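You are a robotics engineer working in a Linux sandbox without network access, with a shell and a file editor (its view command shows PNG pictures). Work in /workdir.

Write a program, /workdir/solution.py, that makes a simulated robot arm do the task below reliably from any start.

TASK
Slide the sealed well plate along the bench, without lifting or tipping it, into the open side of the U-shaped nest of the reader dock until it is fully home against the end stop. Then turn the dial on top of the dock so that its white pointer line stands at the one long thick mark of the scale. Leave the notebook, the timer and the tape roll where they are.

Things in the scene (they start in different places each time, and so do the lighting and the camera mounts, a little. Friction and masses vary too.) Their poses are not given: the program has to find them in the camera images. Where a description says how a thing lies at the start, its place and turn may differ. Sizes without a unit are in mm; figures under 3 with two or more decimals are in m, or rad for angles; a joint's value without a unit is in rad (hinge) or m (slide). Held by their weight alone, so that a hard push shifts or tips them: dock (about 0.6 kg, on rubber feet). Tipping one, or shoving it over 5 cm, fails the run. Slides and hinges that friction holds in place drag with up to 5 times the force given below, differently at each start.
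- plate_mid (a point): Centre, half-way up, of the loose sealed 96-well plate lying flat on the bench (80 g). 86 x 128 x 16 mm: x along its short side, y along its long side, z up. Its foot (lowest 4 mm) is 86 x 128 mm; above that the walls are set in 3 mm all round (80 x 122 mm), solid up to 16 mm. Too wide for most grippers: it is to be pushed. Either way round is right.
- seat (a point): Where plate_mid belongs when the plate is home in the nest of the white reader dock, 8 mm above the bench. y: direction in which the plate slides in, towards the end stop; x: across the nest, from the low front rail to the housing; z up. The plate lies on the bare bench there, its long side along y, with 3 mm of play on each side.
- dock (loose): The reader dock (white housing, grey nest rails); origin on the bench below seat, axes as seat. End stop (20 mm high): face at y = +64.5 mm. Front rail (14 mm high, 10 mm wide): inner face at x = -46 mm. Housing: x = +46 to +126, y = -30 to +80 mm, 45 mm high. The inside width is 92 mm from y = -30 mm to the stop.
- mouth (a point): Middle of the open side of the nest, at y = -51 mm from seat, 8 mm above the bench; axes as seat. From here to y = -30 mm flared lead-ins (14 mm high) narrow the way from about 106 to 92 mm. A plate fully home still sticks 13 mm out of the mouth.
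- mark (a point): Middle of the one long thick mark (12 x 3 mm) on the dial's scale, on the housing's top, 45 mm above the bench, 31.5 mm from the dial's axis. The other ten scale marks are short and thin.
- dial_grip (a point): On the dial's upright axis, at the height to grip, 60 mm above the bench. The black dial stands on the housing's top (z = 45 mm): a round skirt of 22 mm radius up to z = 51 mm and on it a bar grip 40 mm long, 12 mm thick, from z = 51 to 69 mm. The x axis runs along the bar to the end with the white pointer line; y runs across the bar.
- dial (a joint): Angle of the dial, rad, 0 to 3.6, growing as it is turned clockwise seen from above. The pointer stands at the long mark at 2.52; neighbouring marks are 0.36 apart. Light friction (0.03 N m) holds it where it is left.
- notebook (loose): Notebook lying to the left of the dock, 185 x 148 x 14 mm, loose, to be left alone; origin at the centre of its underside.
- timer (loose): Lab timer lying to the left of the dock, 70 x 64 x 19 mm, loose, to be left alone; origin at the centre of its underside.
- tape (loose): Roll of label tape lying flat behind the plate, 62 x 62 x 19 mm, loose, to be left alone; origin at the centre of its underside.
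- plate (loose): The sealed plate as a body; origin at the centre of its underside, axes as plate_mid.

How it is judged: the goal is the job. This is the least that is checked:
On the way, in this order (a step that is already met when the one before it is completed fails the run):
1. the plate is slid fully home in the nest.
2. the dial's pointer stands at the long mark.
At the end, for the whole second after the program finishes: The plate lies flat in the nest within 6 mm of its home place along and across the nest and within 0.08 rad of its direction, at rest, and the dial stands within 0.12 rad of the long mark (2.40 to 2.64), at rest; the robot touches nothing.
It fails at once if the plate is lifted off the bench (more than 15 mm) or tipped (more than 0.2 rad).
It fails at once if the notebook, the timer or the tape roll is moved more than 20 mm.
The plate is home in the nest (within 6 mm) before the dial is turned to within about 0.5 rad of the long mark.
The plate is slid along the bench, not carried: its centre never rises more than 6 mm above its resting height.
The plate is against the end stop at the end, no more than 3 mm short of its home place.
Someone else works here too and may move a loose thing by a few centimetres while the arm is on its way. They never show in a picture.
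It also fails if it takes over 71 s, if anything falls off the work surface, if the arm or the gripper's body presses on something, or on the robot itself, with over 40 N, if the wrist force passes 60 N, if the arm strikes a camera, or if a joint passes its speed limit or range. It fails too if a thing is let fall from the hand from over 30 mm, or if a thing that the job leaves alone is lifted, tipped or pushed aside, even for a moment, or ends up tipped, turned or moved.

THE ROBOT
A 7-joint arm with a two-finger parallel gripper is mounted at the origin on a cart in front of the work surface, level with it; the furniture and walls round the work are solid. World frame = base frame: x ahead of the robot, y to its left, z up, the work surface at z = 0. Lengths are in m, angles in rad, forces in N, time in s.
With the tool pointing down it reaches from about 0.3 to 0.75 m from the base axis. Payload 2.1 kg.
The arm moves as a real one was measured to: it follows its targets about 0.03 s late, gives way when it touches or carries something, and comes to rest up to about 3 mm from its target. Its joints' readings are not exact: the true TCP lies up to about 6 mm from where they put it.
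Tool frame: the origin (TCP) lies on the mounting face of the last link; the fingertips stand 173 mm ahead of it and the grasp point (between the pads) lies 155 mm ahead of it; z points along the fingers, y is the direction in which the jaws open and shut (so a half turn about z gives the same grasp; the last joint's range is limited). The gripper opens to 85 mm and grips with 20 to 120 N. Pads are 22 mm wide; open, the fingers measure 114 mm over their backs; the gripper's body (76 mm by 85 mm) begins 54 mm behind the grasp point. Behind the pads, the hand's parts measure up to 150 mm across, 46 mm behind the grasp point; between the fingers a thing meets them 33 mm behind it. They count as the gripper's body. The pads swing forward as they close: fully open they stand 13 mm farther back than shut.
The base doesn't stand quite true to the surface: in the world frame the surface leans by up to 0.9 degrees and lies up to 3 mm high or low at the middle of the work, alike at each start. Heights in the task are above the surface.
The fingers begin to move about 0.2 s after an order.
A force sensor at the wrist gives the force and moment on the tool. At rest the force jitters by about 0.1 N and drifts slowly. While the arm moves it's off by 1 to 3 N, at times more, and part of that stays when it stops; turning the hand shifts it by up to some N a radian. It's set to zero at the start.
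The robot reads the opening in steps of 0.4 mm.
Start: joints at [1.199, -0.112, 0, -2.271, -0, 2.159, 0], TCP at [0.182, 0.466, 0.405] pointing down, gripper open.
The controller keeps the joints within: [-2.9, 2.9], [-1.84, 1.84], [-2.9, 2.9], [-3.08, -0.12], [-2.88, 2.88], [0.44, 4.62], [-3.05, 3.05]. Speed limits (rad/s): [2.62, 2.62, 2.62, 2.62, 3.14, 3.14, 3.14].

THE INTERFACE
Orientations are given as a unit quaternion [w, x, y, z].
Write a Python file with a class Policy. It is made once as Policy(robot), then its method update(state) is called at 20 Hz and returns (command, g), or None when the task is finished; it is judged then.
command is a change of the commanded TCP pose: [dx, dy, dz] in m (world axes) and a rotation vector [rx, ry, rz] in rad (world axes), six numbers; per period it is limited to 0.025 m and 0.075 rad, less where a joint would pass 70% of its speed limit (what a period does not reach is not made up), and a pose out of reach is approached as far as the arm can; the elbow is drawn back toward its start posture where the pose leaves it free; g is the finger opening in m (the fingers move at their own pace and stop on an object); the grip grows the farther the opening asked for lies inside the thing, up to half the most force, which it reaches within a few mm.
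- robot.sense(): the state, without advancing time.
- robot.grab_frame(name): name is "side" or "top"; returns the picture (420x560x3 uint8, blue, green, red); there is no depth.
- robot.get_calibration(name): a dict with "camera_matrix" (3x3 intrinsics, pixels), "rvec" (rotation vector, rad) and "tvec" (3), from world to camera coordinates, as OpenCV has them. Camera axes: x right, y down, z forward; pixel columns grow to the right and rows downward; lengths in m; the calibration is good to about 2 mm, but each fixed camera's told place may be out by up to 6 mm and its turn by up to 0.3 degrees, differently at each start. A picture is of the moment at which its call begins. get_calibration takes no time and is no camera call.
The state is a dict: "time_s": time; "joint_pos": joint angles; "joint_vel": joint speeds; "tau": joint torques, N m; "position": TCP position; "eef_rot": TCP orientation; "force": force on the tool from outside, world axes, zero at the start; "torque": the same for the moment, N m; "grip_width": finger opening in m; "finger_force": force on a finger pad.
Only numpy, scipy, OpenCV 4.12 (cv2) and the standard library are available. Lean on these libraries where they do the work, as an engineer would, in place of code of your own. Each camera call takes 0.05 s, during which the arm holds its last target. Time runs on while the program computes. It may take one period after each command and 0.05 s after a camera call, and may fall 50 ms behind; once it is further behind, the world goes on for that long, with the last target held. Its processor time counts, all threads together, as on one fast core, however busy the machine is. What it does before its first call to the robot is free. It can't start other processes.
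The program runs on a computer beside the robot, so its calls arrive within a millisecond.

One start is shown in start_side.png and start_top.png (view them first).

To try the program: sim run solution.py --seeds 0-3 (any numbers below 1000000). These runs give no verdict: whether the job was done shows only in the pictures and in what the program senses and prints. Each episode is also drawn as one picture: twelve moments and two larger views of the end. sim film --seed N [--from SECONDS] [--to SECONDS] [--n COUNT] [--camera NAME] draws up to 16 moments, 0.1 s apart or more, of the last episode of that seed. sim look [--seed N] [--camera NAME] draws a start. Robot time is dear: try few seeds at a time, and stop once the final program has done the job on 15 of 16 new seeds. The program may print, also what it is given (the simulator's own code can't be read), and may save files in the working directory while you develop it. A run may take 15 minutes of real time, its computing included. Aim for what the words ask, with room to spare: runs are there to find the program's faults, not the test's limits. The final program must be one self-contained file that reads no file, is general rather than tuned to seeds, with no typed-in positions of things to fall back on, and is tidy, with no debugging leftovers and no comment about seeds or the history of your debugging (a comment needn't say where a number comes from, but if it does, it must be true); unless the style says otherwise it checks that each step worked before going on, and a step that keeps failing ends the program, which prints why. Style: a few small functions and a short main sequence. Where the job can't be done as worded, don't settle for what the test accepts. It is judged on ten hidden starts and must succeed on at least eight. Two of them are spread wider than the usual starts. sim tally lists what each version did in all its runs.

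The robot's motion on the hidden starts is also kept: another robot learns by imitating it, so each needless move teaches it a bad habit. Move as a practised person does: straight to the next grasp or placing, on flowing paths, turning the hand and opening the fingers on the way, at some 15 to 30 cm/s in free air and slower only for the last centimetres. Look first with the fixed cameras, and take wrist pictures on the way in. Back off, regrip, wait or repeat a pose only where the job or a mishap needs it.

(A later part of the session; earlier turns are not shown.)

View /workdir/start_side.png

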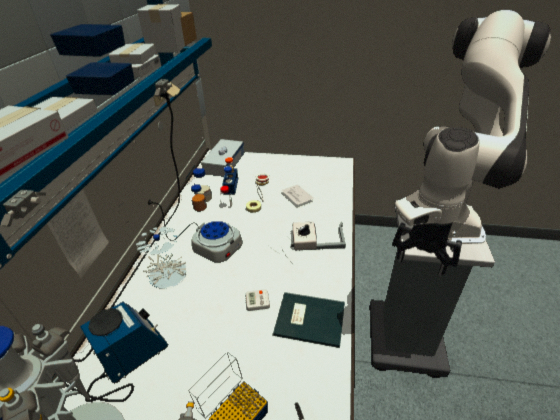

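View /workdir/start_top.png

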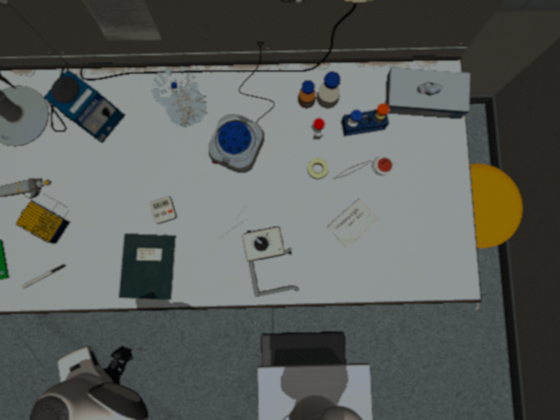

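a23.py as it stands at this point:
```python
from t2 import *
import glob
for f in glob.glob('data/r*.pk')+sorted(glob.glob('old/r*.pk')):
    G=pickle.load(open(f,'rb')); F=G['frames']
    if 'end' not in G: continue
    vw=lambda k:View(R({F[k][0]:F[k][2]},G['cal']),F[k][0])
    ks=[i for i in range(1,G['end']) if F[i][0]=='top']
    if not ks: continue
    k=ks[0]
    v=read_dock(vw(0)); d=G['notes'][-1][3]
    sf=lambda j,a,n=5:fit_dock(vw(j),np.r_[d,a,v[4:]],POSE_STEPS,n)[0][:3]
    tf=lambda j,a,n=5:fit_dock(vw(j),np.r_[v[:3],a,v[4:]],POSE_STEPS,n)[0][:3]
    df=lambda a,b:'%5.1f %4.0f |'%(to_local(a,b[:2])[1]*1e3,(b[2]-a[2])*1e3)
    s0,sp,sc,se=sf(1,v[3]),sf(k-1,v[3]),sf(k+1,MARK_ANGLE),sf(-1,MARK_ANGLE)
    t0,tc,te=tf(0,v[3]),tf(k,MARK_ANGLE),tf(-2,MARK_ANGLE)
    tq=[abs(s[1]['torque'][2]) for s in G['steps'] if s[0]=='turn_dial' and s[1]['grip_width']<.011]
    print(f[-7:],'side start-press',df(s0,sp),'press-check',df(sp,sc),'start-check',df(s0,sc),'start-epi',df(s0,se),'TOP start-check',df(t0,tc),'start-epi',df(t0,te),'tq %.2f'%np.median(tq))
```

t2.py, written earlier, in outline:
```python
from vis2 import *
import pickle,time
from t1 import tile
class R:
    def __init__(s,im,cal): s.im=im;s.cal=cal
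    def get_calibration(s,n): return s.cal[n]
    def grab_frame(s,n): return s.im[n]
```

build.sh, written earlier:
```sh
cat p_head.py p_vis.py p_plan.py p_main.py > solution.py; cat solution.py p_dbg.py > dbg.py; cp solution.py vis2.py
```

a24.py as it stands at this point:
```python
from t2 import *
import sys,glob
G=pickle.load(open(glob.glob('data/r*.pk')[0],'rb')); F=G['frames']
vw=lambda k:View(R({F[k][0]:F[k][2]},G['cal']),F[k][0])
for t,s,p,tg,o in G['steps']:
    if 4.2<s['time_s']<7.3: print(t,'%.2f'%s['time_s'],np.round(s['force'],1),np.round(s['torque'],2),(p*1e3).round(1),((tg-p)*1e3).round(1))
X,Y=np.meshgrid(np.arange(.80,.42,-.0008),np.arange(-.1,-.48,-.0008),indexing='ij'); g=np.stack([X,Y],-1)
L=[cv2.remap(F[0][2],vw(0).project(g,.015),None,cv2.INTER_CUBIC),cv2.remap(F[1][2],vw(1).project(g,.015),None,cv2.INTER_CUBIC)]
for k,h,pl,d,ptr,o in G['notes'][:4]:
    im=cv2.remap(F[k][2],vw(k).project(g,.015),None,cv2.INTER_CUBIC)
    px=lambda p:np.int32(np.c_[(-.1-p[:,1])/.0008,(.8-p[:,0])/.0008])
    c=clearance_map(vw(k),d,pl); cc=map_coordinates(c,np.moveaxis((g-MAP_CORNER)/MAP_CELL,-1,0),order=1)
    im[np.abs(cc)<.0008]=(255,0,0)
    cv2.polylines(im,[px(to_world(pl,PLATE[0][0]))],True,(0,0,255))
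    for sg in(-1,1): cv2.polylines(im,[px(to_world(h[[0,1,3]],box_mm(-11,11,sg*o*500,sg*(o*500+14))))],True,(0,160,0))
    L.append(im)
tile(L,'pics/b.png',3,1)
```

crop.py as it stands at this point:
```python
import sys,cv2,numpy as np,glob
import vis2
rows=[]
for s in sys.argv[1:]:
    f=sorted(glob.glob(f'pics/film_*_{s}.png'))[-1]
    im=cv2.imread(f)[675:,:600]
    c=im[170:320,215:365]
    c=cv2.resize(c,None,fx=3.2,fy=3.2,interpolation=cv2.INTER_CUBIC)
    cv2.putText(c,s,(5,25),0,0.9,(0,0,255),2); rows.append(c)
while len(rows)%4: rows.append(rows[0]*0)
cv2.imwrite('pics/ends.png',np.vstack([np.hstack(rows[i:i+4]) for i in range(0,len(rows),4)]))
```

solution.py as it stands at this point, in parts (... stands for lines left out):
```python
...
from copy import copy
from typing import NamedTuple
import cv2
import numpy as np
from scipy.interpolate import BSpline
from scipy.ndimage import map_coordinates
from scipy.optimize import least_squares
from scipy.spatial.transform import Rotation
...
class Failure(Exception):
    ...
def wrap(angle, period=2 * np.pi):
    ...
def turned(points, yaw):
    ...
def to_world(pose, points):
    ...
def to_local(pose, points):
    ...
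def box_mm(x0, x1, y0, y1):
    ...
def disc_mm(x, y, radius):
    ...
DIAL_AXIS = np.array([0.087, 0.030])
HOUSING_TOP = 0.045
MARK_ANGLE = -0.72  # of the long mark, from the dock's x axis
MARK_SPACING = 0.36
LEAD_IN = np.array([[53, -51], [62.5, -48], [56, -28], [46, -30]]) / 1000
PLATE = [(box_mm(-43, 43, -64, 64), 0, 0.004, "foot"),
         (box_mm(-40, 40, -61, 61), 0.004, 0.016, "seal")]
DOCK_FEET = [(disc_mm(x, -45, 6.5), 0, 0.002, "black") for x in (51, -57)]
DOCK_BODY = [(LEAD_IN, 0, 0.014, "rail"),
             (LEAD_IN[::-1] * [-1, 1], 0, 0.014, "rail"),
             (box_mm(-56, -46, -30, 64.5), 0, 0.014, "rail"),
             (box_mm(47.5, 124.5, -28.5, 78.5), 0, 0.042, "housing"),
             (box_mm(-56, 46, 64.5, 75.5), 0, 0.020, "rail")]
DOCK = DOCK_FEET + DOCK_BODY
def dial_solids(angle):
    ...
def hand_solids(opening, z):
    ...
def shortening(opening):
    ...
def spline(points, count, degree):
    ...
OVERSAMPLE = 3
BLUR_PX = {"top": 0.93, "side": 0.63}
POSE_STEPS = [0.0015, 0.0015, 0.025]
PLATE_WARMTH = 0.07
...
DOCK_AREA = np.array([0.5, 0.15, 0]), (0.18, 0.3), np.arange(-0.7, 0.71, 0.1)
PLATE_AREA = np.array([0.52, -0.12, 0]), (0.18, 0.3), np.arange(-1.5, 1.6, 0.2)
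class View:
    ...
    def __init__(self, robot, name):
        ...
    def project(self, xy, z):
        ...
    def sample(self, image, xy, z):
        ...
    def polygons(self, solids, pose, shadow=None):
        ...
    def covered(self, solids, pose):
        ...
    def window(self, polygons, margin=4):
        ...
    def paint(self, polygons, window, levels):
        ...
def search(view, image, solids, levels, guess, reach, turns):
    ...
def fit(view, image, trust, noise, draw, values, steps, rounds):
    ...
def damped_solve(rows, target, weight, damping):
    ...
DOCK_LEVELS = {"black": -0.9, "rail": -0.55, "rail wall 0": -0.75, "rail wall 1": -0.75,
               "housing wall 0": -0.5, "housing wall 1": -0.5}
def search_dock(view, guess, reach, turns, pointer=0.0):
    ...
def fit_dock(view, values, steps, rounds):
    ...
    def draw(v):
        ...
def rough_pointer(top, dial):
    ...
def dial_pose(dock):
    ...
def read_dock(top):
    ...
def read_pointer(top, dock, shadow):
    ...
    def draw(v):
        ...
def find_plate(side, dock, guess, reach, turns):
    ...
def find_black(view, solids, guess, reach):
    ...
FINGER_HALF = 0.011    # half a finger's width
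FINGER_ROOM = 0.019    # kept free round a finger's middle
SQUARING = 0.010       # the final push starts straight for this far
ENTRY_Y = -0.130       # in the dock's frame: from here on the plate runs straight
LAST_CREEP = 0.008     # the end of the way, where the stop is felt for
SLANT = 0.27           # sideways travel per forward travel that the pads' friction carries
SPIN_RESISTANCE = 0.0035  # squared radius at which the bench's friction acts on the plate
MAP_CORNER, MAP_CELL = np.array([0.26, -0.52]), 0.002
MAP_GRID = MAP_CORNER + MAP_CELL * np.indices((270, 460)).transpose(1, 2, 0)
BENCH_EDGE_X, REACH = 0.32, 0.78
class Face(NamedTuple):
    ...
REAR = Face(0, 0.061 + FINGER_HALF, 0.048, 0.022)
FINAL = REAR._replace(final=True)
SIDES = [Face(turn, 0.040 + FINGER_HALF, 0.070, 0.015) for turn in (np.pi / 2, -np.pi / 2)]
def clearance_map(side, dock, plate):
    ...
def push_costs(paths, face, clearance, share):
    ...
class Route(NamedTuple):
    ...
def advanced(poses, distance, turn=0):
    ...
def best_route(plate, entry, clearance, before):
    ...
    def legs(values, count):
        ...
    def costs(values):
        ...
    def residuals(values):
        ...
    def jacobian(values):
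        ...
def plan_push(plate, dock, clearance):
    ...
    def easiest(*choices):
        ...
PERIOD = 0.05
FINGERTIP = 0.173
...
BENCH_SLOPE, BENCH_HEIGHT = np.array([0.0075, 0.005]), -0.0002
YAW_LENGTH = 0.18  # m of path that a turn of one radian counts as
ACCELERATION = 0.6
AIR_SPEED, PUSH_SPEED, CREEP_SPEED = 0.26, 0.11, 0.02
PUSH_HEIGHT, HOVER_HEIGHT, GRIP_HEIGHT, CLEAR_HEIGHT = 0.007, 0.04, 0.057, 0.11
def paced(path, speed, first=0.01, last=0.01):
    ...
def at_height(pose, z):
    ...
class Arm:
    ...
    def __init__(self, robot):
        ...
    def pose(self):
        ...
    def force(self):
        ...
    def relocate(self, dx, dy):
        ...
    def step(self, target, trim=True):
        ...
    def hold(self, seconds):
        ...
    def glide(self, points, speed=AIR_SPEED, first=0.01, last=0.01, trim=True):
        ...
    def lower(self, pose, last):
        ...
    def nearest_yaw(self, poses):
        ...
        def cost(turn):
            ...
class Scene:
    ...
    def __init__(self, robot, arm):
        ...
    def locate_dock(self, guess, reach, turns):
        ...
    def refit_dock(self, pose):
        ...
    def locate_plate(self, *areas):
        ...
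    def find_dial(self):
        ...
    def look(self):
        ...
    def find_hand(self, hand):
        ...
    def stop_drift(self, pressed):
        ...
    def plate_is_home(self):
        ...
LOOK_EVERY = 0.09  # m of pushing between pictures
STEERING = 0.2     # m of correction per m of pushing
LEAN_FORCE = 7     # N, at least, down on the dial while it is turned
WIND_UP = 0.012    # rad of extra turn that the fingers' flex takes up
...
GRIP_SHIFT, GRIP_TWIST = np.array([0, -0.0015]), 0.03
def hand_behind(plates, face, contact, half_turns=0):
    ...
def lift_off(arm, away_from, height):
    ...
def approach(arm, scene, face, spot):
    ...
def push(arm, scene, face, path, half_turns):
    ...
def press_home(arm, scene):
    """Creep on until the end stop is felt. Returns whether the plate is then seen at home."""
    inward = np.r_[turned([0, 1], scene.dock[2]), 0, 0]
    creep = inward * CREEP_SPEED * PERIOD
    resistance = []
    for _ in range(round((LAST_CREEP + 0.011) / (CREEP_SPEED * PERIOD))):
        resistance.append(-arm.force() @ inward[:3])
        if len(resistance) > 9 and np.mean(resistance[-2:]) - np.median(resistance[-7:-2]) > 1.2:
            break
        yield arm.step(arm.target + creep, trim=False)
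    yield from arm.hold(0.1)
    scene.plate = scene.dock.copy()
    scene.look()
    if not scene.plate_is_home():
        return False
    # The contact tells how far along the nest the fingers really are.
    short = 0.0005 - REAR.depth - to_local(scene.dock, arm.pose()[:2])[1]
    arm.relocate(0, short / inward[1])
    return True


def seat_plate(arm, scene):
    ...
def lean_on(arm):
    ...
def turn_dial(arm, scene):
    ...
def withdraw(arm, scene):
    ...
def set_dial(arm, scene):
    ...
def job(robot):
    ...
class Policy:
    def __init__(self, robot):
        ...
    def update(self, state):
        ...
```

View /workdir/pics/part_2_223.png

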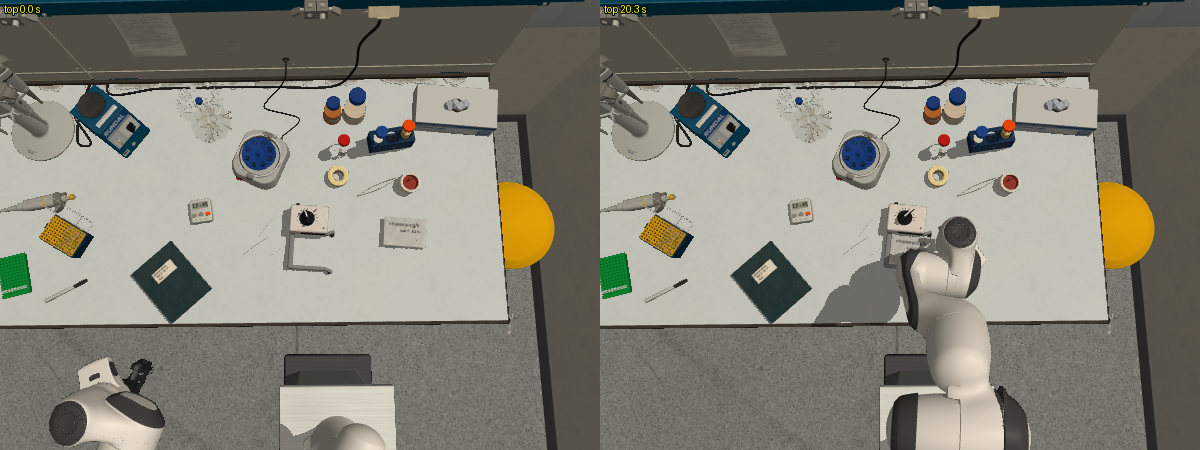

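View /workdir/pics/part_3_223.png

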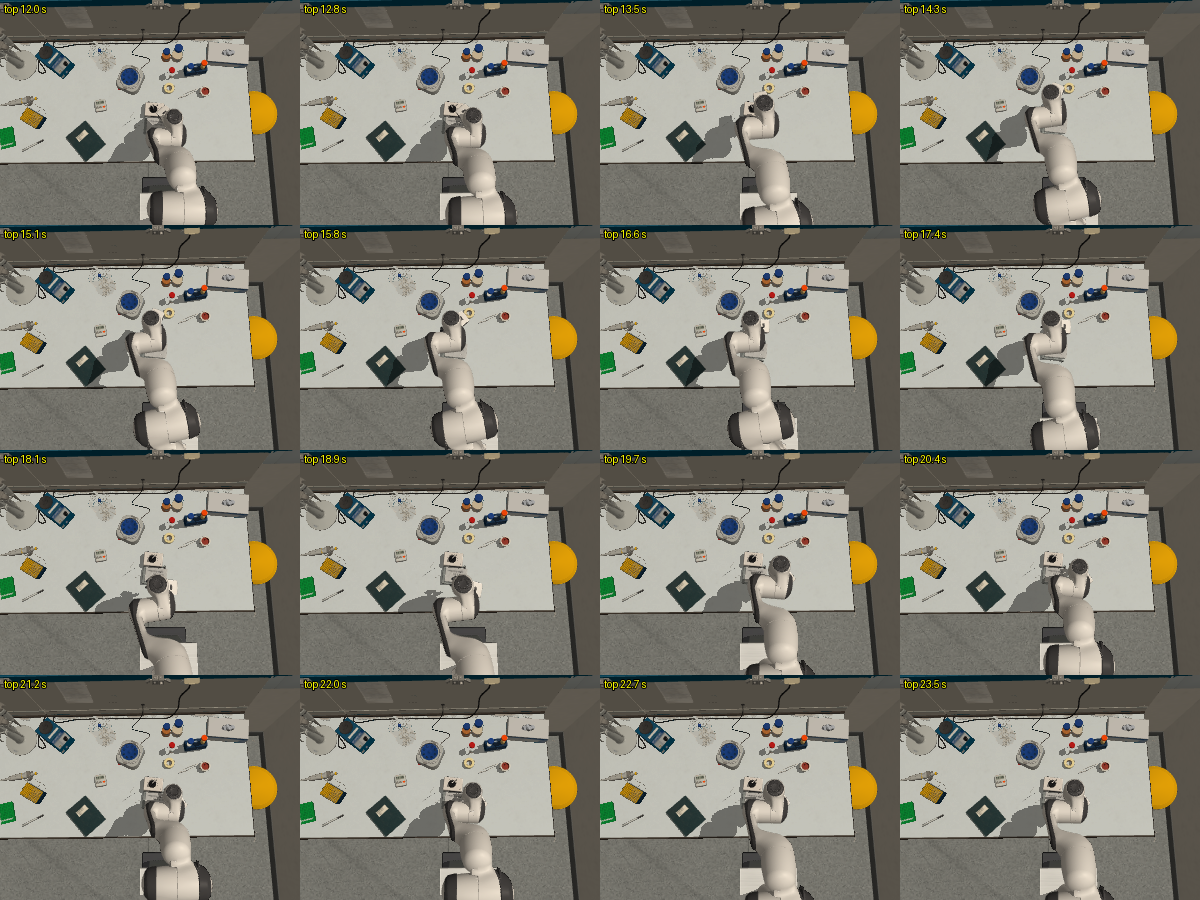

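```bash
cd /workdir && sim film --seed 223 --from 12.7 --to 18.6 --n 2 --camera top; sim film --seed 223 --from 10 --to 23.7 --n 2 --camera top; python3 - <<'E'
import cv2,numpy as np
ims=[]
for k in (2,4,5):
    a=cv2.imread(f'pics/part_{k}_223.png'); ims+=[a[:,:600],a[:,600:]]
names=['0','20.3','12.7','18.6','10','23.7']; order=[0,4,2,3,1,5]
ref=cv2.cvtColor(ims[0],6).astype('f4'); L=[]
for i in order:
    g=cv2.cvtColor(ims[i],6).astype('f4')
    r=cv2.matchTemplate(cv2.resize(g[195:240,275:310],None,fx=8,fy=8,interpolation=2),cv2.resize(ref[199:234,283:297],None,fx=8,fy=8,interpolation=2),cv2.TM_CCOEFF_NORMED)
    p=cv2.minMaxLoc(r)[3]; print(names[i],p[0]/8-8,p[1]/8-4)
    c=cv2.resize(ims[i][190:290,270:350],None,fx=4,fy=4,interpolation=2); cv2.putText(c,names[i],(5,20),0,.7,(0,0,255),2); L.append(c)
cv2.imwrite('pics/b.png',np.hstack(L))
E
```

View /workdir/pics/b.png

```text
picture: /workdir/pics/part_4_223.png
picture: /workdir/pics/part_5_223.png
0 0.0 0.0
10 0.0 0.0
12.7 -2.0 -1.0
18.6 -2.25 -1.0
20.3 -2.25 -1.0
23.7 -2.75 -1.0
```

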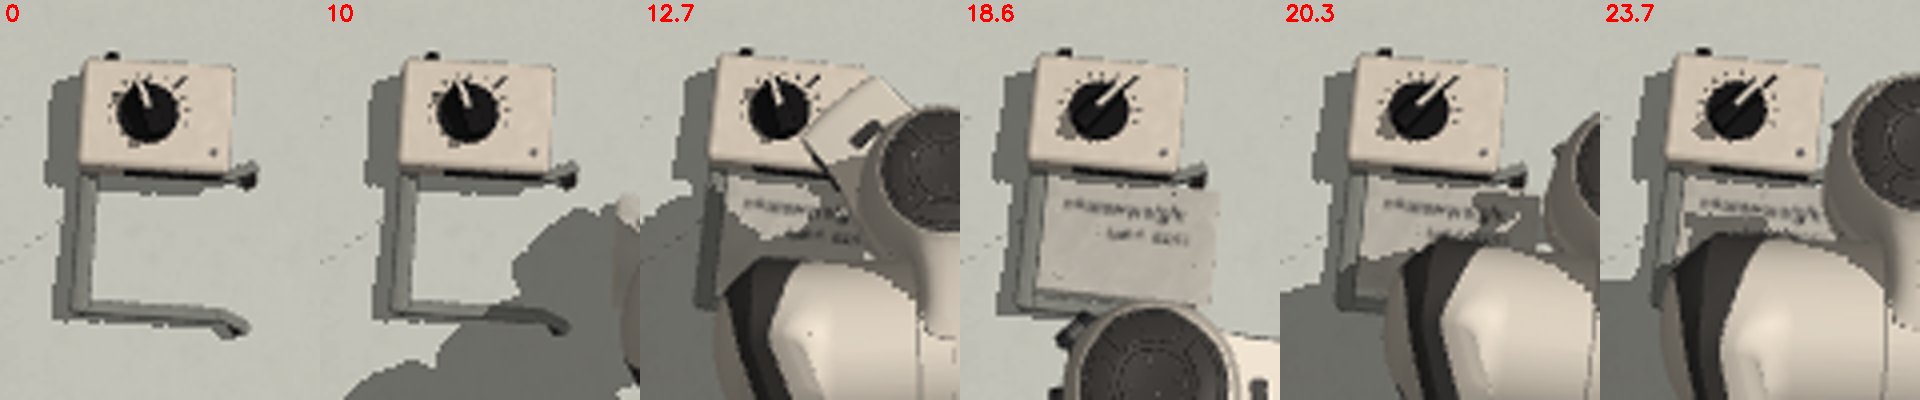

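```bash
cd /workdir && mv data/r*.pk old/; sim run dbg.py --seeds 223; python3 a23.py | head -1; cat > a26.py <<'E'
from t2 import *
import sys,glob
G=pickle.load(open(glob.glob('data/r*.pk')[0],'rb')); d=G['notes'][1][3]
S=G['steps']; i=[k for k,s in enumerate(S) if s[0]=='press_home'][0]
for t,s,p,tg,o in S[i-22:i+24]: print(t,'%.2f'%s['time_s'],np.round(turned(s['force'][:2],-d[2]),1),(to_local(d,p[:2])*1e3).round(1),(to_local(d,tg[:2])*1e3).round(1))
E
python3 a26.py
```

```text
seed 223: ran (25.99 s, 0.29 s of it while the program computed)
  peaks (forces smoothed over 0.04 s; joint_speed as a share of its limit): {'wrist_N': 11.04, 'joint_speed': 0.46}; upsets: ['plate was moved 23 mm at 3.1 s']
  printed:
         look approach True dplate [23. -1. -5.] inhand [-46.   -2.8] indock [  96.7 -254.7] 0.002 doff 2.2 94ms
       4.22 approach False off [ 1.8 -3.7  0. ] 
    things lie otherwise than planned: planning again
         look approach True dplate [-0.  0. 23.] inhand [-64.7  -1.7] indock [  96.5 -254.4] 0.024 doff -1.1 84ms
       4.69 approach True off [ 0.7 -3.7  0. ] 
       6.49 push True off [ 0.7 -3.7  0. ] 1.5707963267948966
         look approach True dplate [-2.  2.  1.] inhand [ 0.1 95.3] indock [   4.  -244.8] 0.049 doff -1.4 103ms
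       8.39 approach True off [-0.7 -3.7  0. ] 
         look push True dplate [ -2.   2. -13.] inhand [-3.9 75.8] indock [  -1.3 -145.9] -0.004 doff 1.6 55ms
         look push True dplate [  1.  -2. -11.] inhand [-3.5 76. ] indock [  0.9 -98.4] -0.011 doff 0.6 60ms
      11.49 push True off [ 1.5 -3.7  0. ] 0
         look press_home True dplate [  2.   7. -19.] inhand [-2.2 73.5] indock [1.1 7.1] -0.019 doff 0.9 86ms
      12.59 press_home True off [ 2.5 -8.8  0. ] 
      17.09 turn_dial True off [ 2.5 -8.8  0. ] 
      18.49 withdraw None off [ 2.5 -8.8  0. ] 
         look  True dplate [-2.  1. 22.] inhand [125.5  30.1] indock [-0.7  8.2] 0.003 doff -2.7 84ms
    the pointer is seen +0.020 rad past the long mark
    the end stop drew +3.9 mm away from the plate meanwhile
         look approach True dplate [  2.   1. -15.] inhand [ -0.9 111.5] indock [1.  9.4] -0.012 doff 2.1 74ms
      20.19 approach True off [ 1.9 -8.8  0. ] 
      21.09 push True off [ 1.9 -8.8  0. ] 0
         look press_home True dplate [0. 9. 9.] inhand [-2.  78.9] indock [-0.6  9.1] 0.009 doff 0.9 56ms
      21.74 press_home True off [  2.8 -10.6   0. ] 
    done: the plate is home and the dial is set
    data/r1110.pk
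seed 223 drawn, picture: /workdir/pics/film_75_223.png
1 run
1110.pk side start-press   4.3    5 | press-check   3.5  -28 | start-check   7.8  -23 | start-epi   9.1  -29 | TOP start-check   8.1  -26 | start-epi   9.4  -35 | tq 0.08
push 10.34 [-1.  -1.2] [   3.2 -206.6] [   3.7 -201. ]
push 10.39 [-0.6 -1.2] [   3.8 -201. ] [   3.7 -195.4]
push 10.44 [-0.4 -0.8] [   4.2 -194.1] [   3.7 -189.7]
push 10.49 [-0.5  1. ] [   4.3 -186.9] [   3.7 -184.1]
push 10.54 [-0.3  0.6] [   4.1 -180.2] [   3.7 -178.4]
push 10.64 [0.1 2. ] [   4.2 -170.1] [   4.2 -172.6]
push 10.69 [ 0.1 -0. ] [   4. -168.] [   3.4 -167.2]
push 10.74 [-0.2 -1.9] [   3.6 -166.3] [   3.4 -161.5]
push 10.79 [-0.4 -2.6] [   3.3 -162.9] [   3.4 -155.8]
push 10.84 [-0.5 -2.1] [   3.3 -157.1] [   3.4 -150.2]
push 10.89 [-1.  -0.8] [   3.4 -149.5] [   3.4 -144.5]
push 10.94 [0.1 1. ] [   3.5 -141.4] [   3.4 -138.8]
push 10.99 [0.3 1.6] [   3.5 -134.2] [   3.4 -133.1]
push 11.04 [-0.7 -0.3] [   3.5 -128.4] [   3.4 -127.4]
push 11.09 [-0.5 -1.8] [   3.4 -123.8] [   3.4 -121.8]
push 11.14 [-1.7 -1.1] [   3.4 -119.5] [   3.4 -116.1]
push 11.19 [-1.  -1.5] [   3.4 -114.8] [   3.4 -110.4]
push 11.24 [-0.1 -1.1] [   3.4 -109.2] [   3.4 -104.8]
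push 11.29 [ 0.8 -0.8] [   3.4 -102.9] [  3.4 -99.1]
push 11.34 [-0.9 -1.4] [  3.4 -96.4] [  3.4 -93.5]
push 11.39 [-0.5  0.1] [  3.2 -90.3] [  3.4 -88.9]
push 11.44 [-0.5  0.6] [  3.1 -85.4] [  3.4 -85.7]
press_home 11.49 [-0.4 -0.1] [  3.  -82.3] [  3.4 -84. ]
press_home 11.54 [0.2 0.6] [  2.9 -81.2] [  3.4 -83. ]
press_home 11.59 [-0.  -0.2] [  2.9 -81.5] [  3.4 -82. ]
press_home 11.64 [ 0.1 -0.3] [  2.9 -82.2] [  3.4 -81. ]
press_home 11.69 [-0.4 -0.4] [  2.9 -82.1] [  3.4 -80. ]
press_home 11.74 [-0.2 -0.2] [  2.9 -81.2] [  3.4 -79. ]
press_home 11.79 [-0.6 -0.6] [  2.8 -79.6] [  3.4 -78. ]
press_home 11.84 [-0.3 -0.5] [  2.7 -77.9] [  3.4 -77. ]
press_home 11.89 [-0.6  0.2] [  2.6 -76.5] [  3.4 -76. ]
press_home 11.94 [ 0.  -0.6] [  2.6 -75.5] [  3.4 -75. ]
press_home 11.99 [-0.2 -1.1] [  2.7 -75.3] [  3.4 -74. ]
press_home 12.04 [-0.2 -1.9] [  2.7 -75.1] [  3.4 -73. ]
press_home 12.09 [ 0.3 -1.6] [  2.7 -74.6] [  3.4 -72. ]
press_home 12.14 [-0.2 -1.4] [  2.7 -73.6] [  3.4 -71. ]
press_home 12.19 [-0.3 -1.7] [  2.7 -72.4] [  3.4 -70. ]
press_home 12.24 [-0.3 -1.7] [  2.6 -71.4] [  3.4 -69. ]
press_home 12.29 [-0.3 -2.4] [  2.6 -70.4] [  3.4 -68. ]
press_home 12.34 [-0.4 -2.4] [  2.5 -69.6] [  3.4 -67. ]
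press_home 12.39 [-0.5 -2.4] [  2.4 -68.7] [  3.4 -66. ]
press_home 12.44 [-0.9 -2.6] [  2.4 -67.8] [  3.4 -65. ]
press_home 12.49 [-0.6 -2.2] [  2.3 -66.9] [  3.4 -65. ]
turn_dial 12.59 [-0.8 -1.2] [  3.7 -71.5] [  4.8 -70. ]
turn_dial 12.64 [-0.8 -0.8] [  3.8 -71.6] [  4.8 -70.7]
turn_dial 12.69 [-0.6  0.4] [  4.3 -71.6] [  4.9 -71.7]
```

```bash
cd /workdir && cat > a27.py <<'E'
from t2 import *
import glob
for f in glob.glob('data/r*.pk')+sorted(glob.glob('old/r*.pk')):
    G=pickle.load(open(f,'rb')); S=G['steps']
    if not G['notes'] or len(G['notes'][-1])<4: continue
    d=G['notes'][-1][3]; runs=[];cur=[]
    for s in S:
        if s[0]=='press_home': cur.append(-turned(s[1]['force'][:2],-d[2])[1])
        elif cur: runs.append(cur);cur=[]
    for r in runs:
        r=np.array(r)
        sl=[np.mean(r[n-2:n])-np.median(r[n-7:n-2]) for n in range(10,len(r)+1)]
        cu=[np.mean(r[n-2:n])-np.median(r[2:n-2]) for n in range(10,len(r)+1)]
        fi=lambda a,t:next((i+10 for i,x in enumerate(a) if x>t),None)
        print(f[-7:],fi(sl,1.2),fi(cu,1.2),fi(cu,1.0),' '.join('%.1f'%x for x in r))
G=pickle.load(open('data/r1110.pk','rb'));F=G['frames'];vw=lambda k:View(R({F[k][0]:F[k][2]},G['cal']),F[k][0]);v=read_dock(vw(0));d=G['notes'][1][3]
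k=[i for i in range(1,G['end']) if F[i][0]=='top'][0]
for n in (5,8,10,14): print(n,[to_local(d,fit_dock(vw(j),np.r_[d,a,v[4:]],POSE_STEPS,n)[0][:2])[1]*1e3 for j,a in((k-1,v[3]),(k+1,MARK_ANGLE))])
E
python3 a27.py
```

```text
1110.pk None 13 12 0.1 -0.6 0.2 0.3 0.4 0.2 0.6 0.5 -0.2 0.6 1.1 1.9 1.6 1.4 1.7 1.7 2.4 2.4 2.4 2.6 2.2
1110.pk 11 11 10 -1.2 -1.0 0.1 0.3 0.6 0.3 -0.3 -0.5 1.3 1.1 2.5 1.9
0365.pk 13 13 13 -0.8 -0.8 0.2 0.3 0.3 0.5 0.9 0.7 -0.1 0.4 -0.1 1.7 2.2 2.3
0524.pk 12 12 12 -0.8 -0.8 0.3 0.4 0.4 0.4 0.1 0.0 -0.4 0.6 1.6 1.8 1.8
0642.pk 13 13 13 -1.0 -0.6 0.1 0.2 0.4 0.4 0.7 0.3 0.5 0.7 0.4 2.1 2.3 2.3
1278.pk 17 17 17 -1.4 -0.9 -0.4 -0.4 0.1 0.5 -0.1 -0.3 0.0 0.2 0.1 0.4 0.3 0.7 0.4 1.5 2.1 1.9 1.7
1352.pk 12 12 11 -0.4 -0.6 0.2 0.1 0.8 0.8 0.1 0.5 0.0 0.2 2.2 1.6 2.4
1969.pk 17 17 17 -0.7 -0.5 0.4 0.6 1.6 1.3 1.3 1.1 0.9 0.4 0.5 0.7 0.5 0.8 1.0 1.8 2.4 2.2 2.4
2310.pk 12 12 11 -0.6 -0.6 -0.0 0.6 0.3 0.5 0.2 -0.5 -0.0 1.1 1.5 2.1 1.5
2310.pk 10 10 10 -2.3 -1.4 -0.5 0.7 0.4 0.7 0.9 1.2 1.7 2.3 2.2
2389.pk 18 18 17 0.2 0.2 0.5 1.7 1.5 1.2 2.1 1.2 1.5 1.9 1.6 1.6 1.6 1.2 1.4 1.8 3.6 2.7
3129.pk 13 13 13 -1.9 -0.7 -0.3 -0.1 0.5 0.7 0.7 -0.4 -0.4 -0.0 0.2 1.0 1.5 1.7
3558.pk 15 15 15 -0.9 -0.6 0.1 0.7 1.0 1.0 0.7 0.5 0.3 0.7 0.8 -0.0 0.4 2.2 2.3 2.4
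4626.pk 13 13 13 0.0 -0.7 0.1 0.7 0.4 1.2 0.6 1.0 0.5 0.3 0.4 1.4 2.0 2.0
6335.pk 15 15 15 -1.5 -0.6 0.3 1.0 0.2 0.8 0.9 -0.3 -0.0 0.3 0.7 0.5 0.2 1.4 1.8 2.4 2.5
6953.pk 13 13 12 -0.4 -0.6 0.2 0.2 0.4 0.8 0.4 0.2 0.2 0.2 1.0 1.6 1.5 1.6
7146.pk 15 15 15 -1.0 -0.9 -0.6 0.2 -0.2 0.5 0.3 -0.8 -0.5 -0.2 0.2 0.4 0.4 1.5 1.6 2.1 2.0
7349.pk 17 17 17 -0.9 -0.5 0.2 0.2 0.4 0.6 0.6 0.3 0.3 -0.2 0.1 0.2 0.8 0.2 0.5 1.7 1.6 1.3
7426.pk 20 20 19 -1.7 -1.5 -0.1 0.6 0.5 -0.1 0.3 0.7 0.2 0.1 0.1 0.4 0.6 0.1 0.4 1.4 1.3 0.9 1.9 2.6 2.2
7428.pk 19 18 18 -1.1 -0.5 -0.1 0.5 0.8 0.2 0.5 0.7 0.7 0.7 0.8 0.7 1.2 0.3 1.3 1.0 1.8 2.2 3.2 2.0
7854.pk 13 13 13 -1.0 -0.7 0.1 0.1 0.7 0.4 -0.1 0.8 0.4 0.4 0.3 0.7 2.9 1.8
8262.pk 14 14 14 -1.1 -1.0 -0.1 0.1 0.3 0.7 0.5 0.4 0.2 -0.7 -0.5 0.4 1.7 2.2 2.5 2.2
8624.pk 16 16 16 -0.7 -0.7 -0.1 0.5 0.7 0.4 0.4 0.5 0.2 0.3 0.2 0.8 0.4 0.5 1.8 2.3 2.0 2.7 2.6 2.8 3.0 1.7
9093.pk 18 18 18 -0.7 -0.4 0.2 0.8 0.3 1.1 0.5 0.6 0.6 -0.0 0.3 0.3 0.9 0.5 0.8 0.1 2.4 2.2 3.1 3.1 3.8 3.3
9848.pk 17 17 17 -0.7 -0.5 0.1 0.7 0.8 0.3 1.0 0.8 0.1 0.4 0.9 0.4 0.9 0.1 0.3 1.7 2.1 2.2 1.5
5 [np.float64(3.630125362283224), np.float64(7.1413358573440595)]
8 [np.float64(3.7136088885870997), np.float64(7.493231530664113)]
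10 [np.float64(3.7322964738705977), np.float64(7.702465745911259)]
14 [np.float64(3.672259834839065), np.float64(7.612049537243387)]
```

```bash
cd /workdir && sed -i 's/np.median(resistance\[-7:-2\])/np.median(resistance[2:-2])/' p_main.py && sh build.sh && grep -n "resistance\[" solution.py; md5sum solution.py; sim run solution.py --seeds 224-227 | grep -v drawn
```

```text
702:        if len(resistance) > 9 and np.mean(resistance[-2:]) - np.median(resistance[2:-2]) > 1.2:
2778483820f46cd15cc7e6843956c15e  solution.py
seed 224: ran (19.19 s, 0.24 s of it while the program computed)
  peaks (forces smoothed over 0.04 s; joint_speed as a share of its limit): {'wrist_N': 10.56, 'joint_speed': 0.44}
  printed:
    the pointer is seen -0.023 rad past the long mark
    the end stop drew -0.8 mm away from the plate meanwhile
    done: the plate is home and the dial is set
seed 225: ran (18.49 s, 0.49 s of it while the program computed)
  peaks (forces smoothed over 0.04 s; joint_speed as a share of its limit): {'wrist_N': 12.85, 'joint_speed': 0.39}; upsets: ['plate was moved 20 mm at 2.8 s']
  printed:
    things lie otherwise than planned: planning again
    the pointer is seen -0.063 rad past the long mark
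    the end stop drew -0.2 mm away from the plate meanwhile
    done: the plate is home and the dial is set
seed 226: ran (18.84 s, 0.14 s of it while the program computed)
  peaks (forces smoothed over 0.04 s; joint_speed as a share of its limit): {'wrist_N': 11.78, 'joint_speed': 0.44}; upsets: ['plate was moved 32 mm at 3.0 s']
  printed:
    things lie otherwise than planned: planning again
    the pointer is seen +0.028 rad past the long mark
    the end stop drew -1.9 mm away from the plate meanwhile
    done: the plate is home and the dial is set
seed 227: ran (17.69 s, 0.09 s of it while the program computed)
  peaks (forces smoothed over 0.04 s; joint_speed as a share of its limit): {'wrist_N': 12.14, 'joint_speed': 0.43}; upsets: ['plate was moved 24 mm at 3.3 s']
  printed:
    things lie otherwise than planned: planning again
    the pointer is seen -0.007 rad past the long mark
    the end stop drew -0.8 mm away from the plate meanwhile
    done: the plate is home and the dial is set
4 run
```

```bash
cd /workdir && sim run solution.py --seeds 228-231 | grep -v drawn; sed -i 's/c=im\[170:320,215:365\]/c=im[170:320,195:365]/; s/3\.2/2.9/g' crop.py; python3 crop.py 224 225 226 227 228 229 230 231
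```

View /workdir/pics/ends.png

```text
seed 228: ran (18.79 s, 0.34 s of it while the program computed)
  peaks (forces smoothed over 0.04 s; joint_speed as a share of its limit): {'wrist_N': 10.93, 'joint_speed': 0.48}
  printed:
    the pointer is seen -0.096 rad past the long mark
    the end stop drew -0.3 mm away from the plate meanwhile
    done: the plate is home and the dial is set
seed 229: ran (17.57 s, 0.17 s of it while the program computed)
  peaks (forces smoothed over 0.04 s; joint_speed as a share of its limit): {'wrist_N': 10.28, 'joint_speed': 0.42}
  printed:
    the pointer is seen -0.002 rad past the long mark
    the end stop drew +0.5 mm away from the plate meanwhile
    done: the plate is home and the dial is set
seed 230: ran (14.98 s, 0.08 s of it while the program computed)
  peaks (forces smoothed over 0.04 s; joint_speed as a share of its limit): {'wrist_N': 8.45, 'joint_speed': 0.47}
  printed:
    the pointer is seen +0.013 rad past the long mark
    the end stop drew -3.7 mm away from the plate meanwhile
    done: the plate is home and the dial is set
seed 231: ran (15.63 s, 0.13 s of it while the program computed)
  peaks (forces smoothed over 0.04 s; joint_speed as a share of its limit): {'wrist_N': 11.98, 'joint_speed': 0.44}; upsets: ['plate was moved 26 mm at 2.1 s']
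  printed:
    things lie otherwise than planned: planning again
    the pointer is seen +0.027 rad past the long mark
    the end stop drew -1.2 mm away from the plate meanwhile
    done: the plate is home and the dial is set
4 run
```

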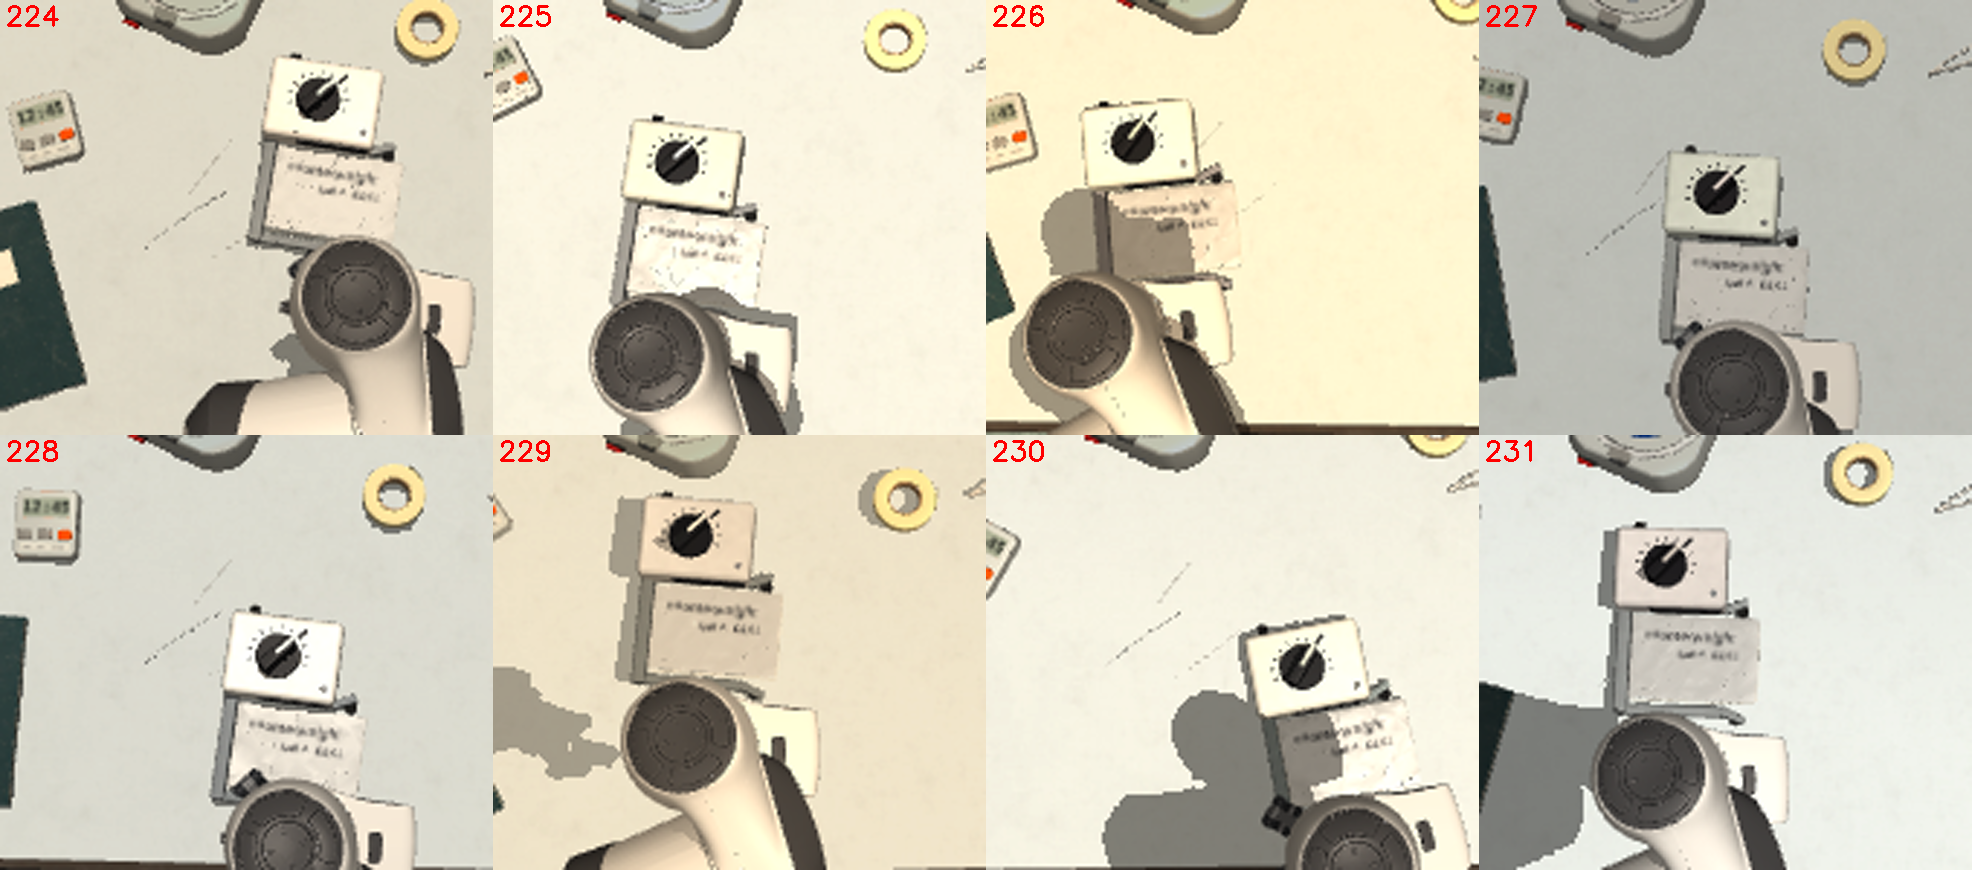

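```bash
cd /workdir && sim run solution.py --seeds 232-235 | grep -v drawn; cat > zoom.py <<'E'
import sys,cv2,numpy as np,glob
L=[]
for s in sys.argv[1:]:
    im=cv2.imread(sorted(glob.glob(f'pics/film_*_{s}.png'))[-1])[675:,:600]
    g=cv2.cvtColor(im,6).astype('f4'); t=np.full((25,25),255,'f4'); cv2.circle(t,(12,12),8,0,-1)
    r=cv2.matchTemplate(g[180:280,200:360],t,cv2.TM_CCOEFF_NORMED); x,y=cv2.minMaxLoc(r)[3]; x+=212;y+=192
    c=cv2.resize(im[y-20:y+16,x-16:x+20],None,fx=13,fy=13,interpolation=cv2.INTER_CUBIC); cv2.putText(c,s,(5,25),0,.9,(0,0,255),2); L.append(c)
cv2.imwrite('pics/b.png',np.vstack([np.hstack(L[i:i+4]) for i in range(0,len(L),4)]))
E
python3 zoom.py 228 225 229 231 232 233 234 235
```

View /workdir/pics/b.png

```text
seed 232: ran (17.95 s, 0.1 s of it while the program computed)
  peaks (forces smoothed over 0.04 s; joint_speed as a share of its limit): {'wrist_N': 11.35, 'joint_speed': 0.42}
  printed:
    the pointer is seen +0.007 rad past the long mark
    the end stop drew -0.4 mm away from the plate meanwhile
    done: the plate is home and the dial is set
seed 233: ran (16.17 s, 0.17 s of it while the program computed)
  peaks (forces smoothed over 0.04 s; joint_speed as a share of its limit): {'wrist_N': 10.61, 'joint_speed': 0.41}
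  printed:
    the pointer is seen -0.012 rad past the long mark
    the end stop drew -2.3 mm away from the plate meanwhile
    done: the plate is home and the dial is set
seed 234: ran (18.63 s, 0.28 s of it while the program computed)
  peaks (forces smoothed over 0.04 s; joint_speed as a share of its limit): {'wrist_N': 10.58, 'joint_speed': 0.46}; upsets: ['plate was moved 15 mm at 3.0 s']
  printed:
    things lie otherwise than planned: planning again
    the pointer is seen +0.019 rad past the long mark
    the end stop drew -2.0 mm away from the plate meanwhile
    done: the plate is home and the dial is set
seed 235: ran (20.07 s, 0.27 s of it while the program computed)
  peaks (forces smoothed over 0.04 s; joint_speed as a share of its limit): {'wrist_N': 12.36, 'joint_speed': 0.48}; upsets: ['plate was moved 34 mm at 3.0 s']
  printed:
    things lie otherwise than planned: planning again
    the pointer is seen +0.005 rad past the long mark
    the end stop drew -0.7 mm away from the plate meanwhile
    done: the plate is home and the dial is set
4 run
```

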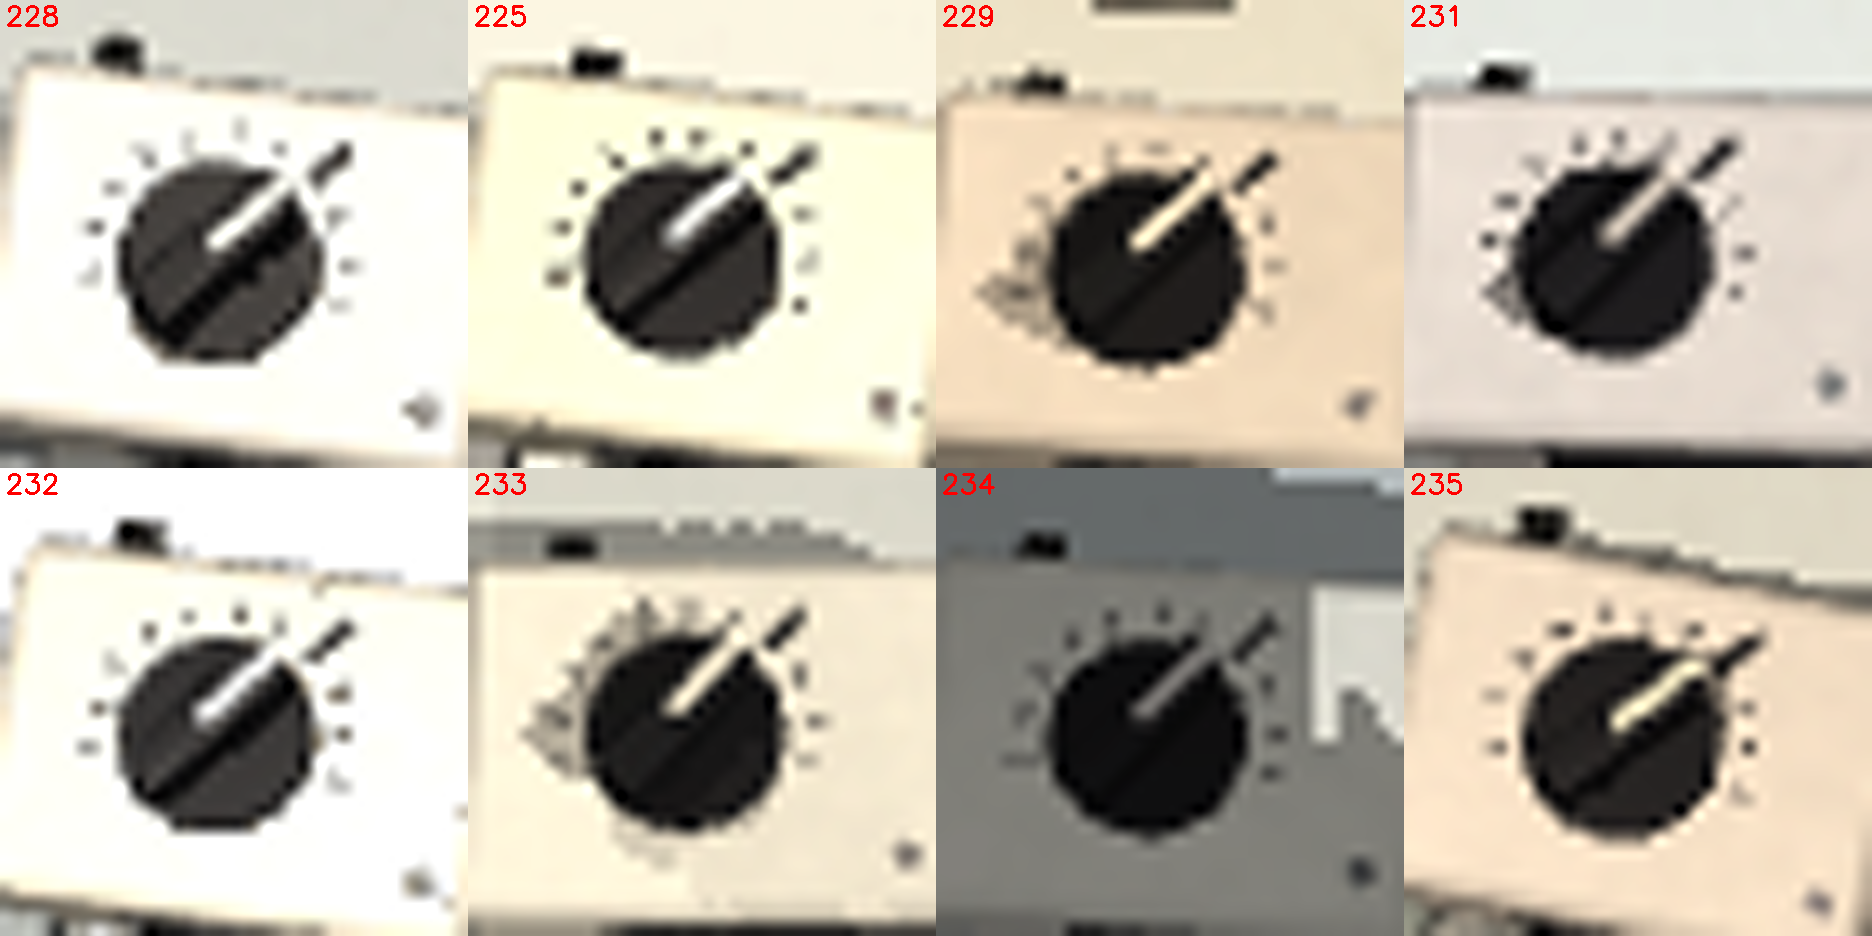

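```bash
cd /workdir && sim run solution.py --seeds 236-239 | grep -v drawn; python3 crop.py 232 233 234 235 236 237 238 239; sim tally | tail -9; md5sum solution.py; grep -n -i "seed\|debug\|open(\|pickle" solution.py
```

View /workdir/pics/ends.png

```text
seed 236: ran (16.11 s, 0.16 s of it while the program computed)
  peaks (forces smoothed over 0.04 s; joint_speed as a share of its limit): {'wrist_N': 12.51, 'joint_speed': 0.44}
  printed:
    the pointer is seen -0.037 rad past the long mark
    the end stop drew -0.4 mm away from the plate meanwhile
    done: the plate is home and the dial is set
seed 237: ran (18.2 s, 0.15 s of it while the program computed)
  peaks (forces smoothed over 0.04 s; joint_speed as a share of its limit): {'wrist_N': 11.84, 'joint_speed': 0.46}; upsets: ['plate was moved 26 mm at 3.2 s']
  printed:
    things lie otherwise than planned: planning again
    the pointer is seen -0.010 rad past the long mark
    the end stop drew -0.9 mm away from the plate meanwhile
    done: the plate is home and the dial is set
seed 238: ran (20.13 s, 0.23 s of it while the program computed)
  peaks (forces smoothed over 0.04 s; joint_speed as a share of its limit): {'wrist_N': 15.56, 'joint_speed': 0.48}
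  printed:
    the pointer is seen -0.038 rad past the long mark
    the end stop drew -0.5 mm away from the plate meanwhile
    done: the plate is home and the dial is set
seed 239: ran (18.29 s, 0.29 s of it while the program computed)
  peaks (forces smoothed over 0.04 s; joint_speed as a share of its limit): {'wrist_N': 11.34, 'joint_speed': 0.46}; upsets: ['plate was moved 24 mm at 2.5 s']
  printed:
    things lie otherwise than planned: planning again
    the pointer is seen +0.004 rad past the long mark
    the end stop drew -0.2 mm away from the plate meanwhile
    done: the plate is home and the dial is set
4 run
version 14, fake.py: 1 runs, on seeds 14; peak wrist force 13 N, highest fall 0 mm, largest shift of a thing to be left alone 0 mm
version 15, dbg.py: 2 runs, on seeds 15,101; peak wrist force 14 N, highest fall 0 mm, largest shift of a thing to be left alone 0 mm
version 16, solution.py: 8 runs, on seeds 200-207; peak wrist force 15 N, highest fall 0 mm, largest shift of a thing to be left alone 0 mm
version 17, dbg.py: 3 runs, on seeds 204,206-207; peak wrist force 14 N, highest fall 0 mm, largest shift of a thing to be left alone 0 mm
version 18, solution.py: 8 runs, on seeds 208-215; peak wrist force 20 N, highest fall 0 mm, largest shift of a thing to be left alone 0 mm
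version 19, dbg.py: 1 runs, on seeds 214; peak wrist force 12 N, highest fall 0 mm, largest shift of a thing to be left alone 0 mm
version 20, solution.py: 9 runs, on seeds 214,216-223; peak wrist force 14 N, highest fall 0 mm, largest shift of a thing to be left alone 0 mm
version 21, dbg.py: 1 runs, on seeds 223; peak wrist force 11 N, highest fall 0 mm, largest shift of a thing to be left alone 0 mm
version 22, solution.py as it stands: 16 runs, on seeds 224-239; peak wrist force 16 N, highest fall 0 mm, largest shift of a thing to be left alone 0 mm
2778483820f46cd15cc7e6843956c15e  solution.py
```

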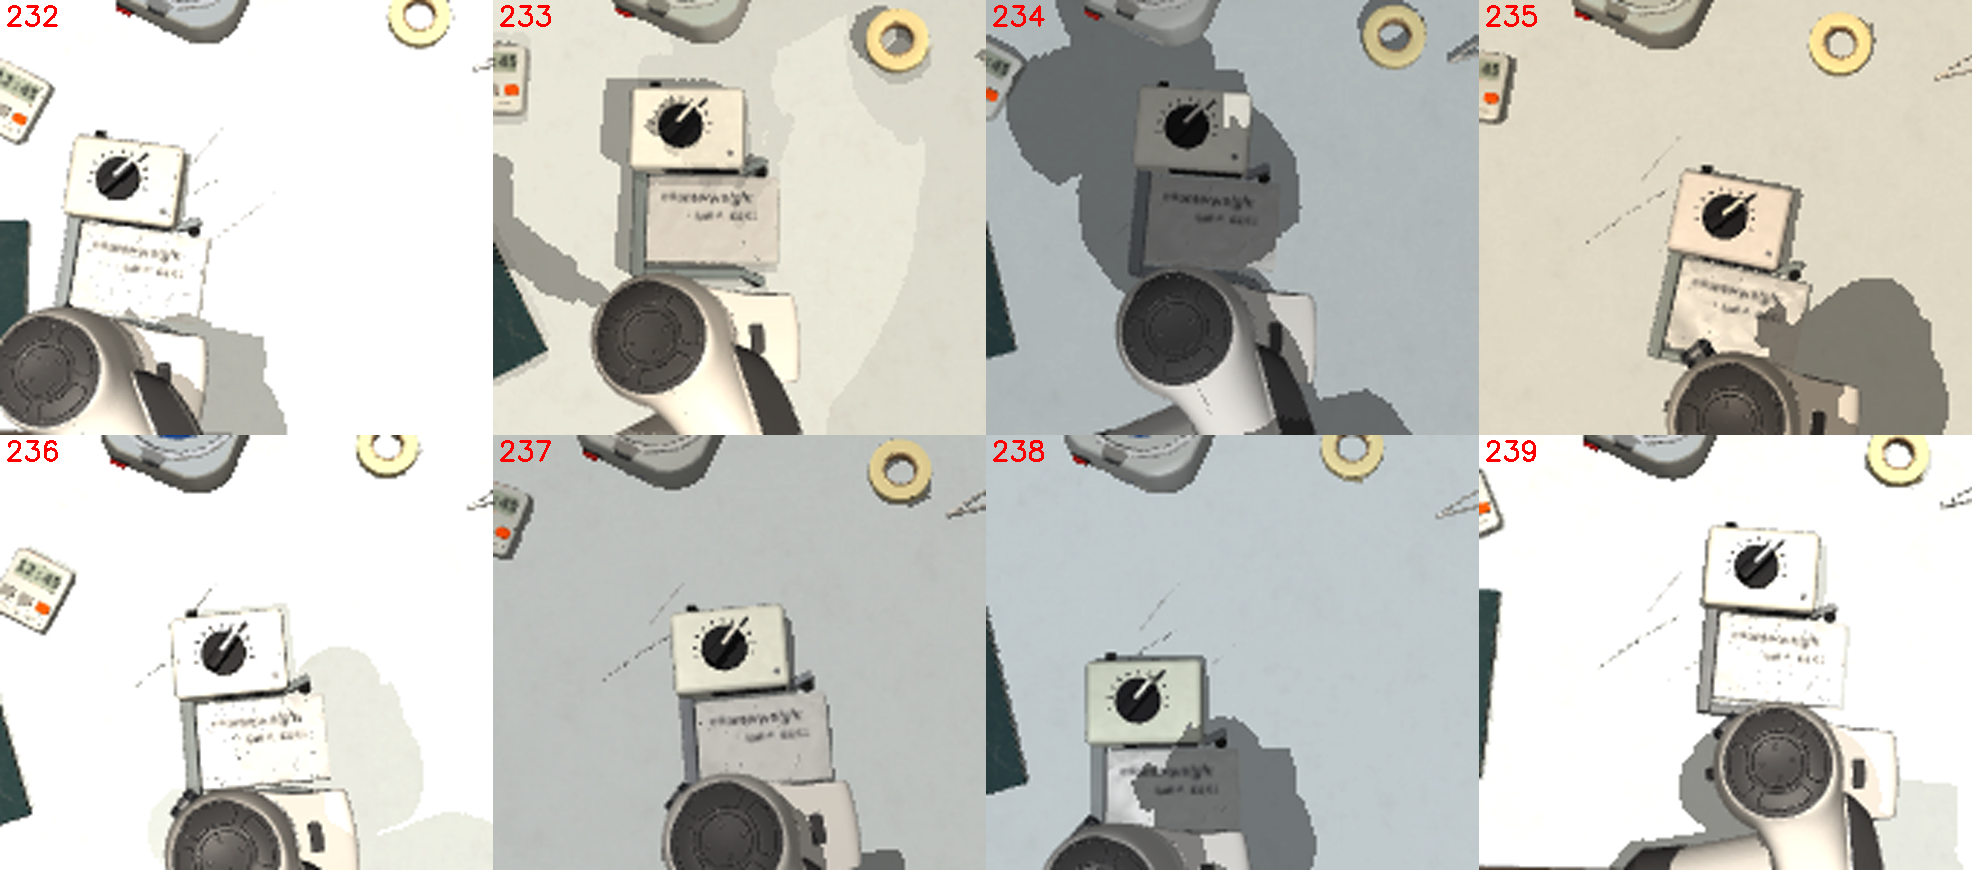

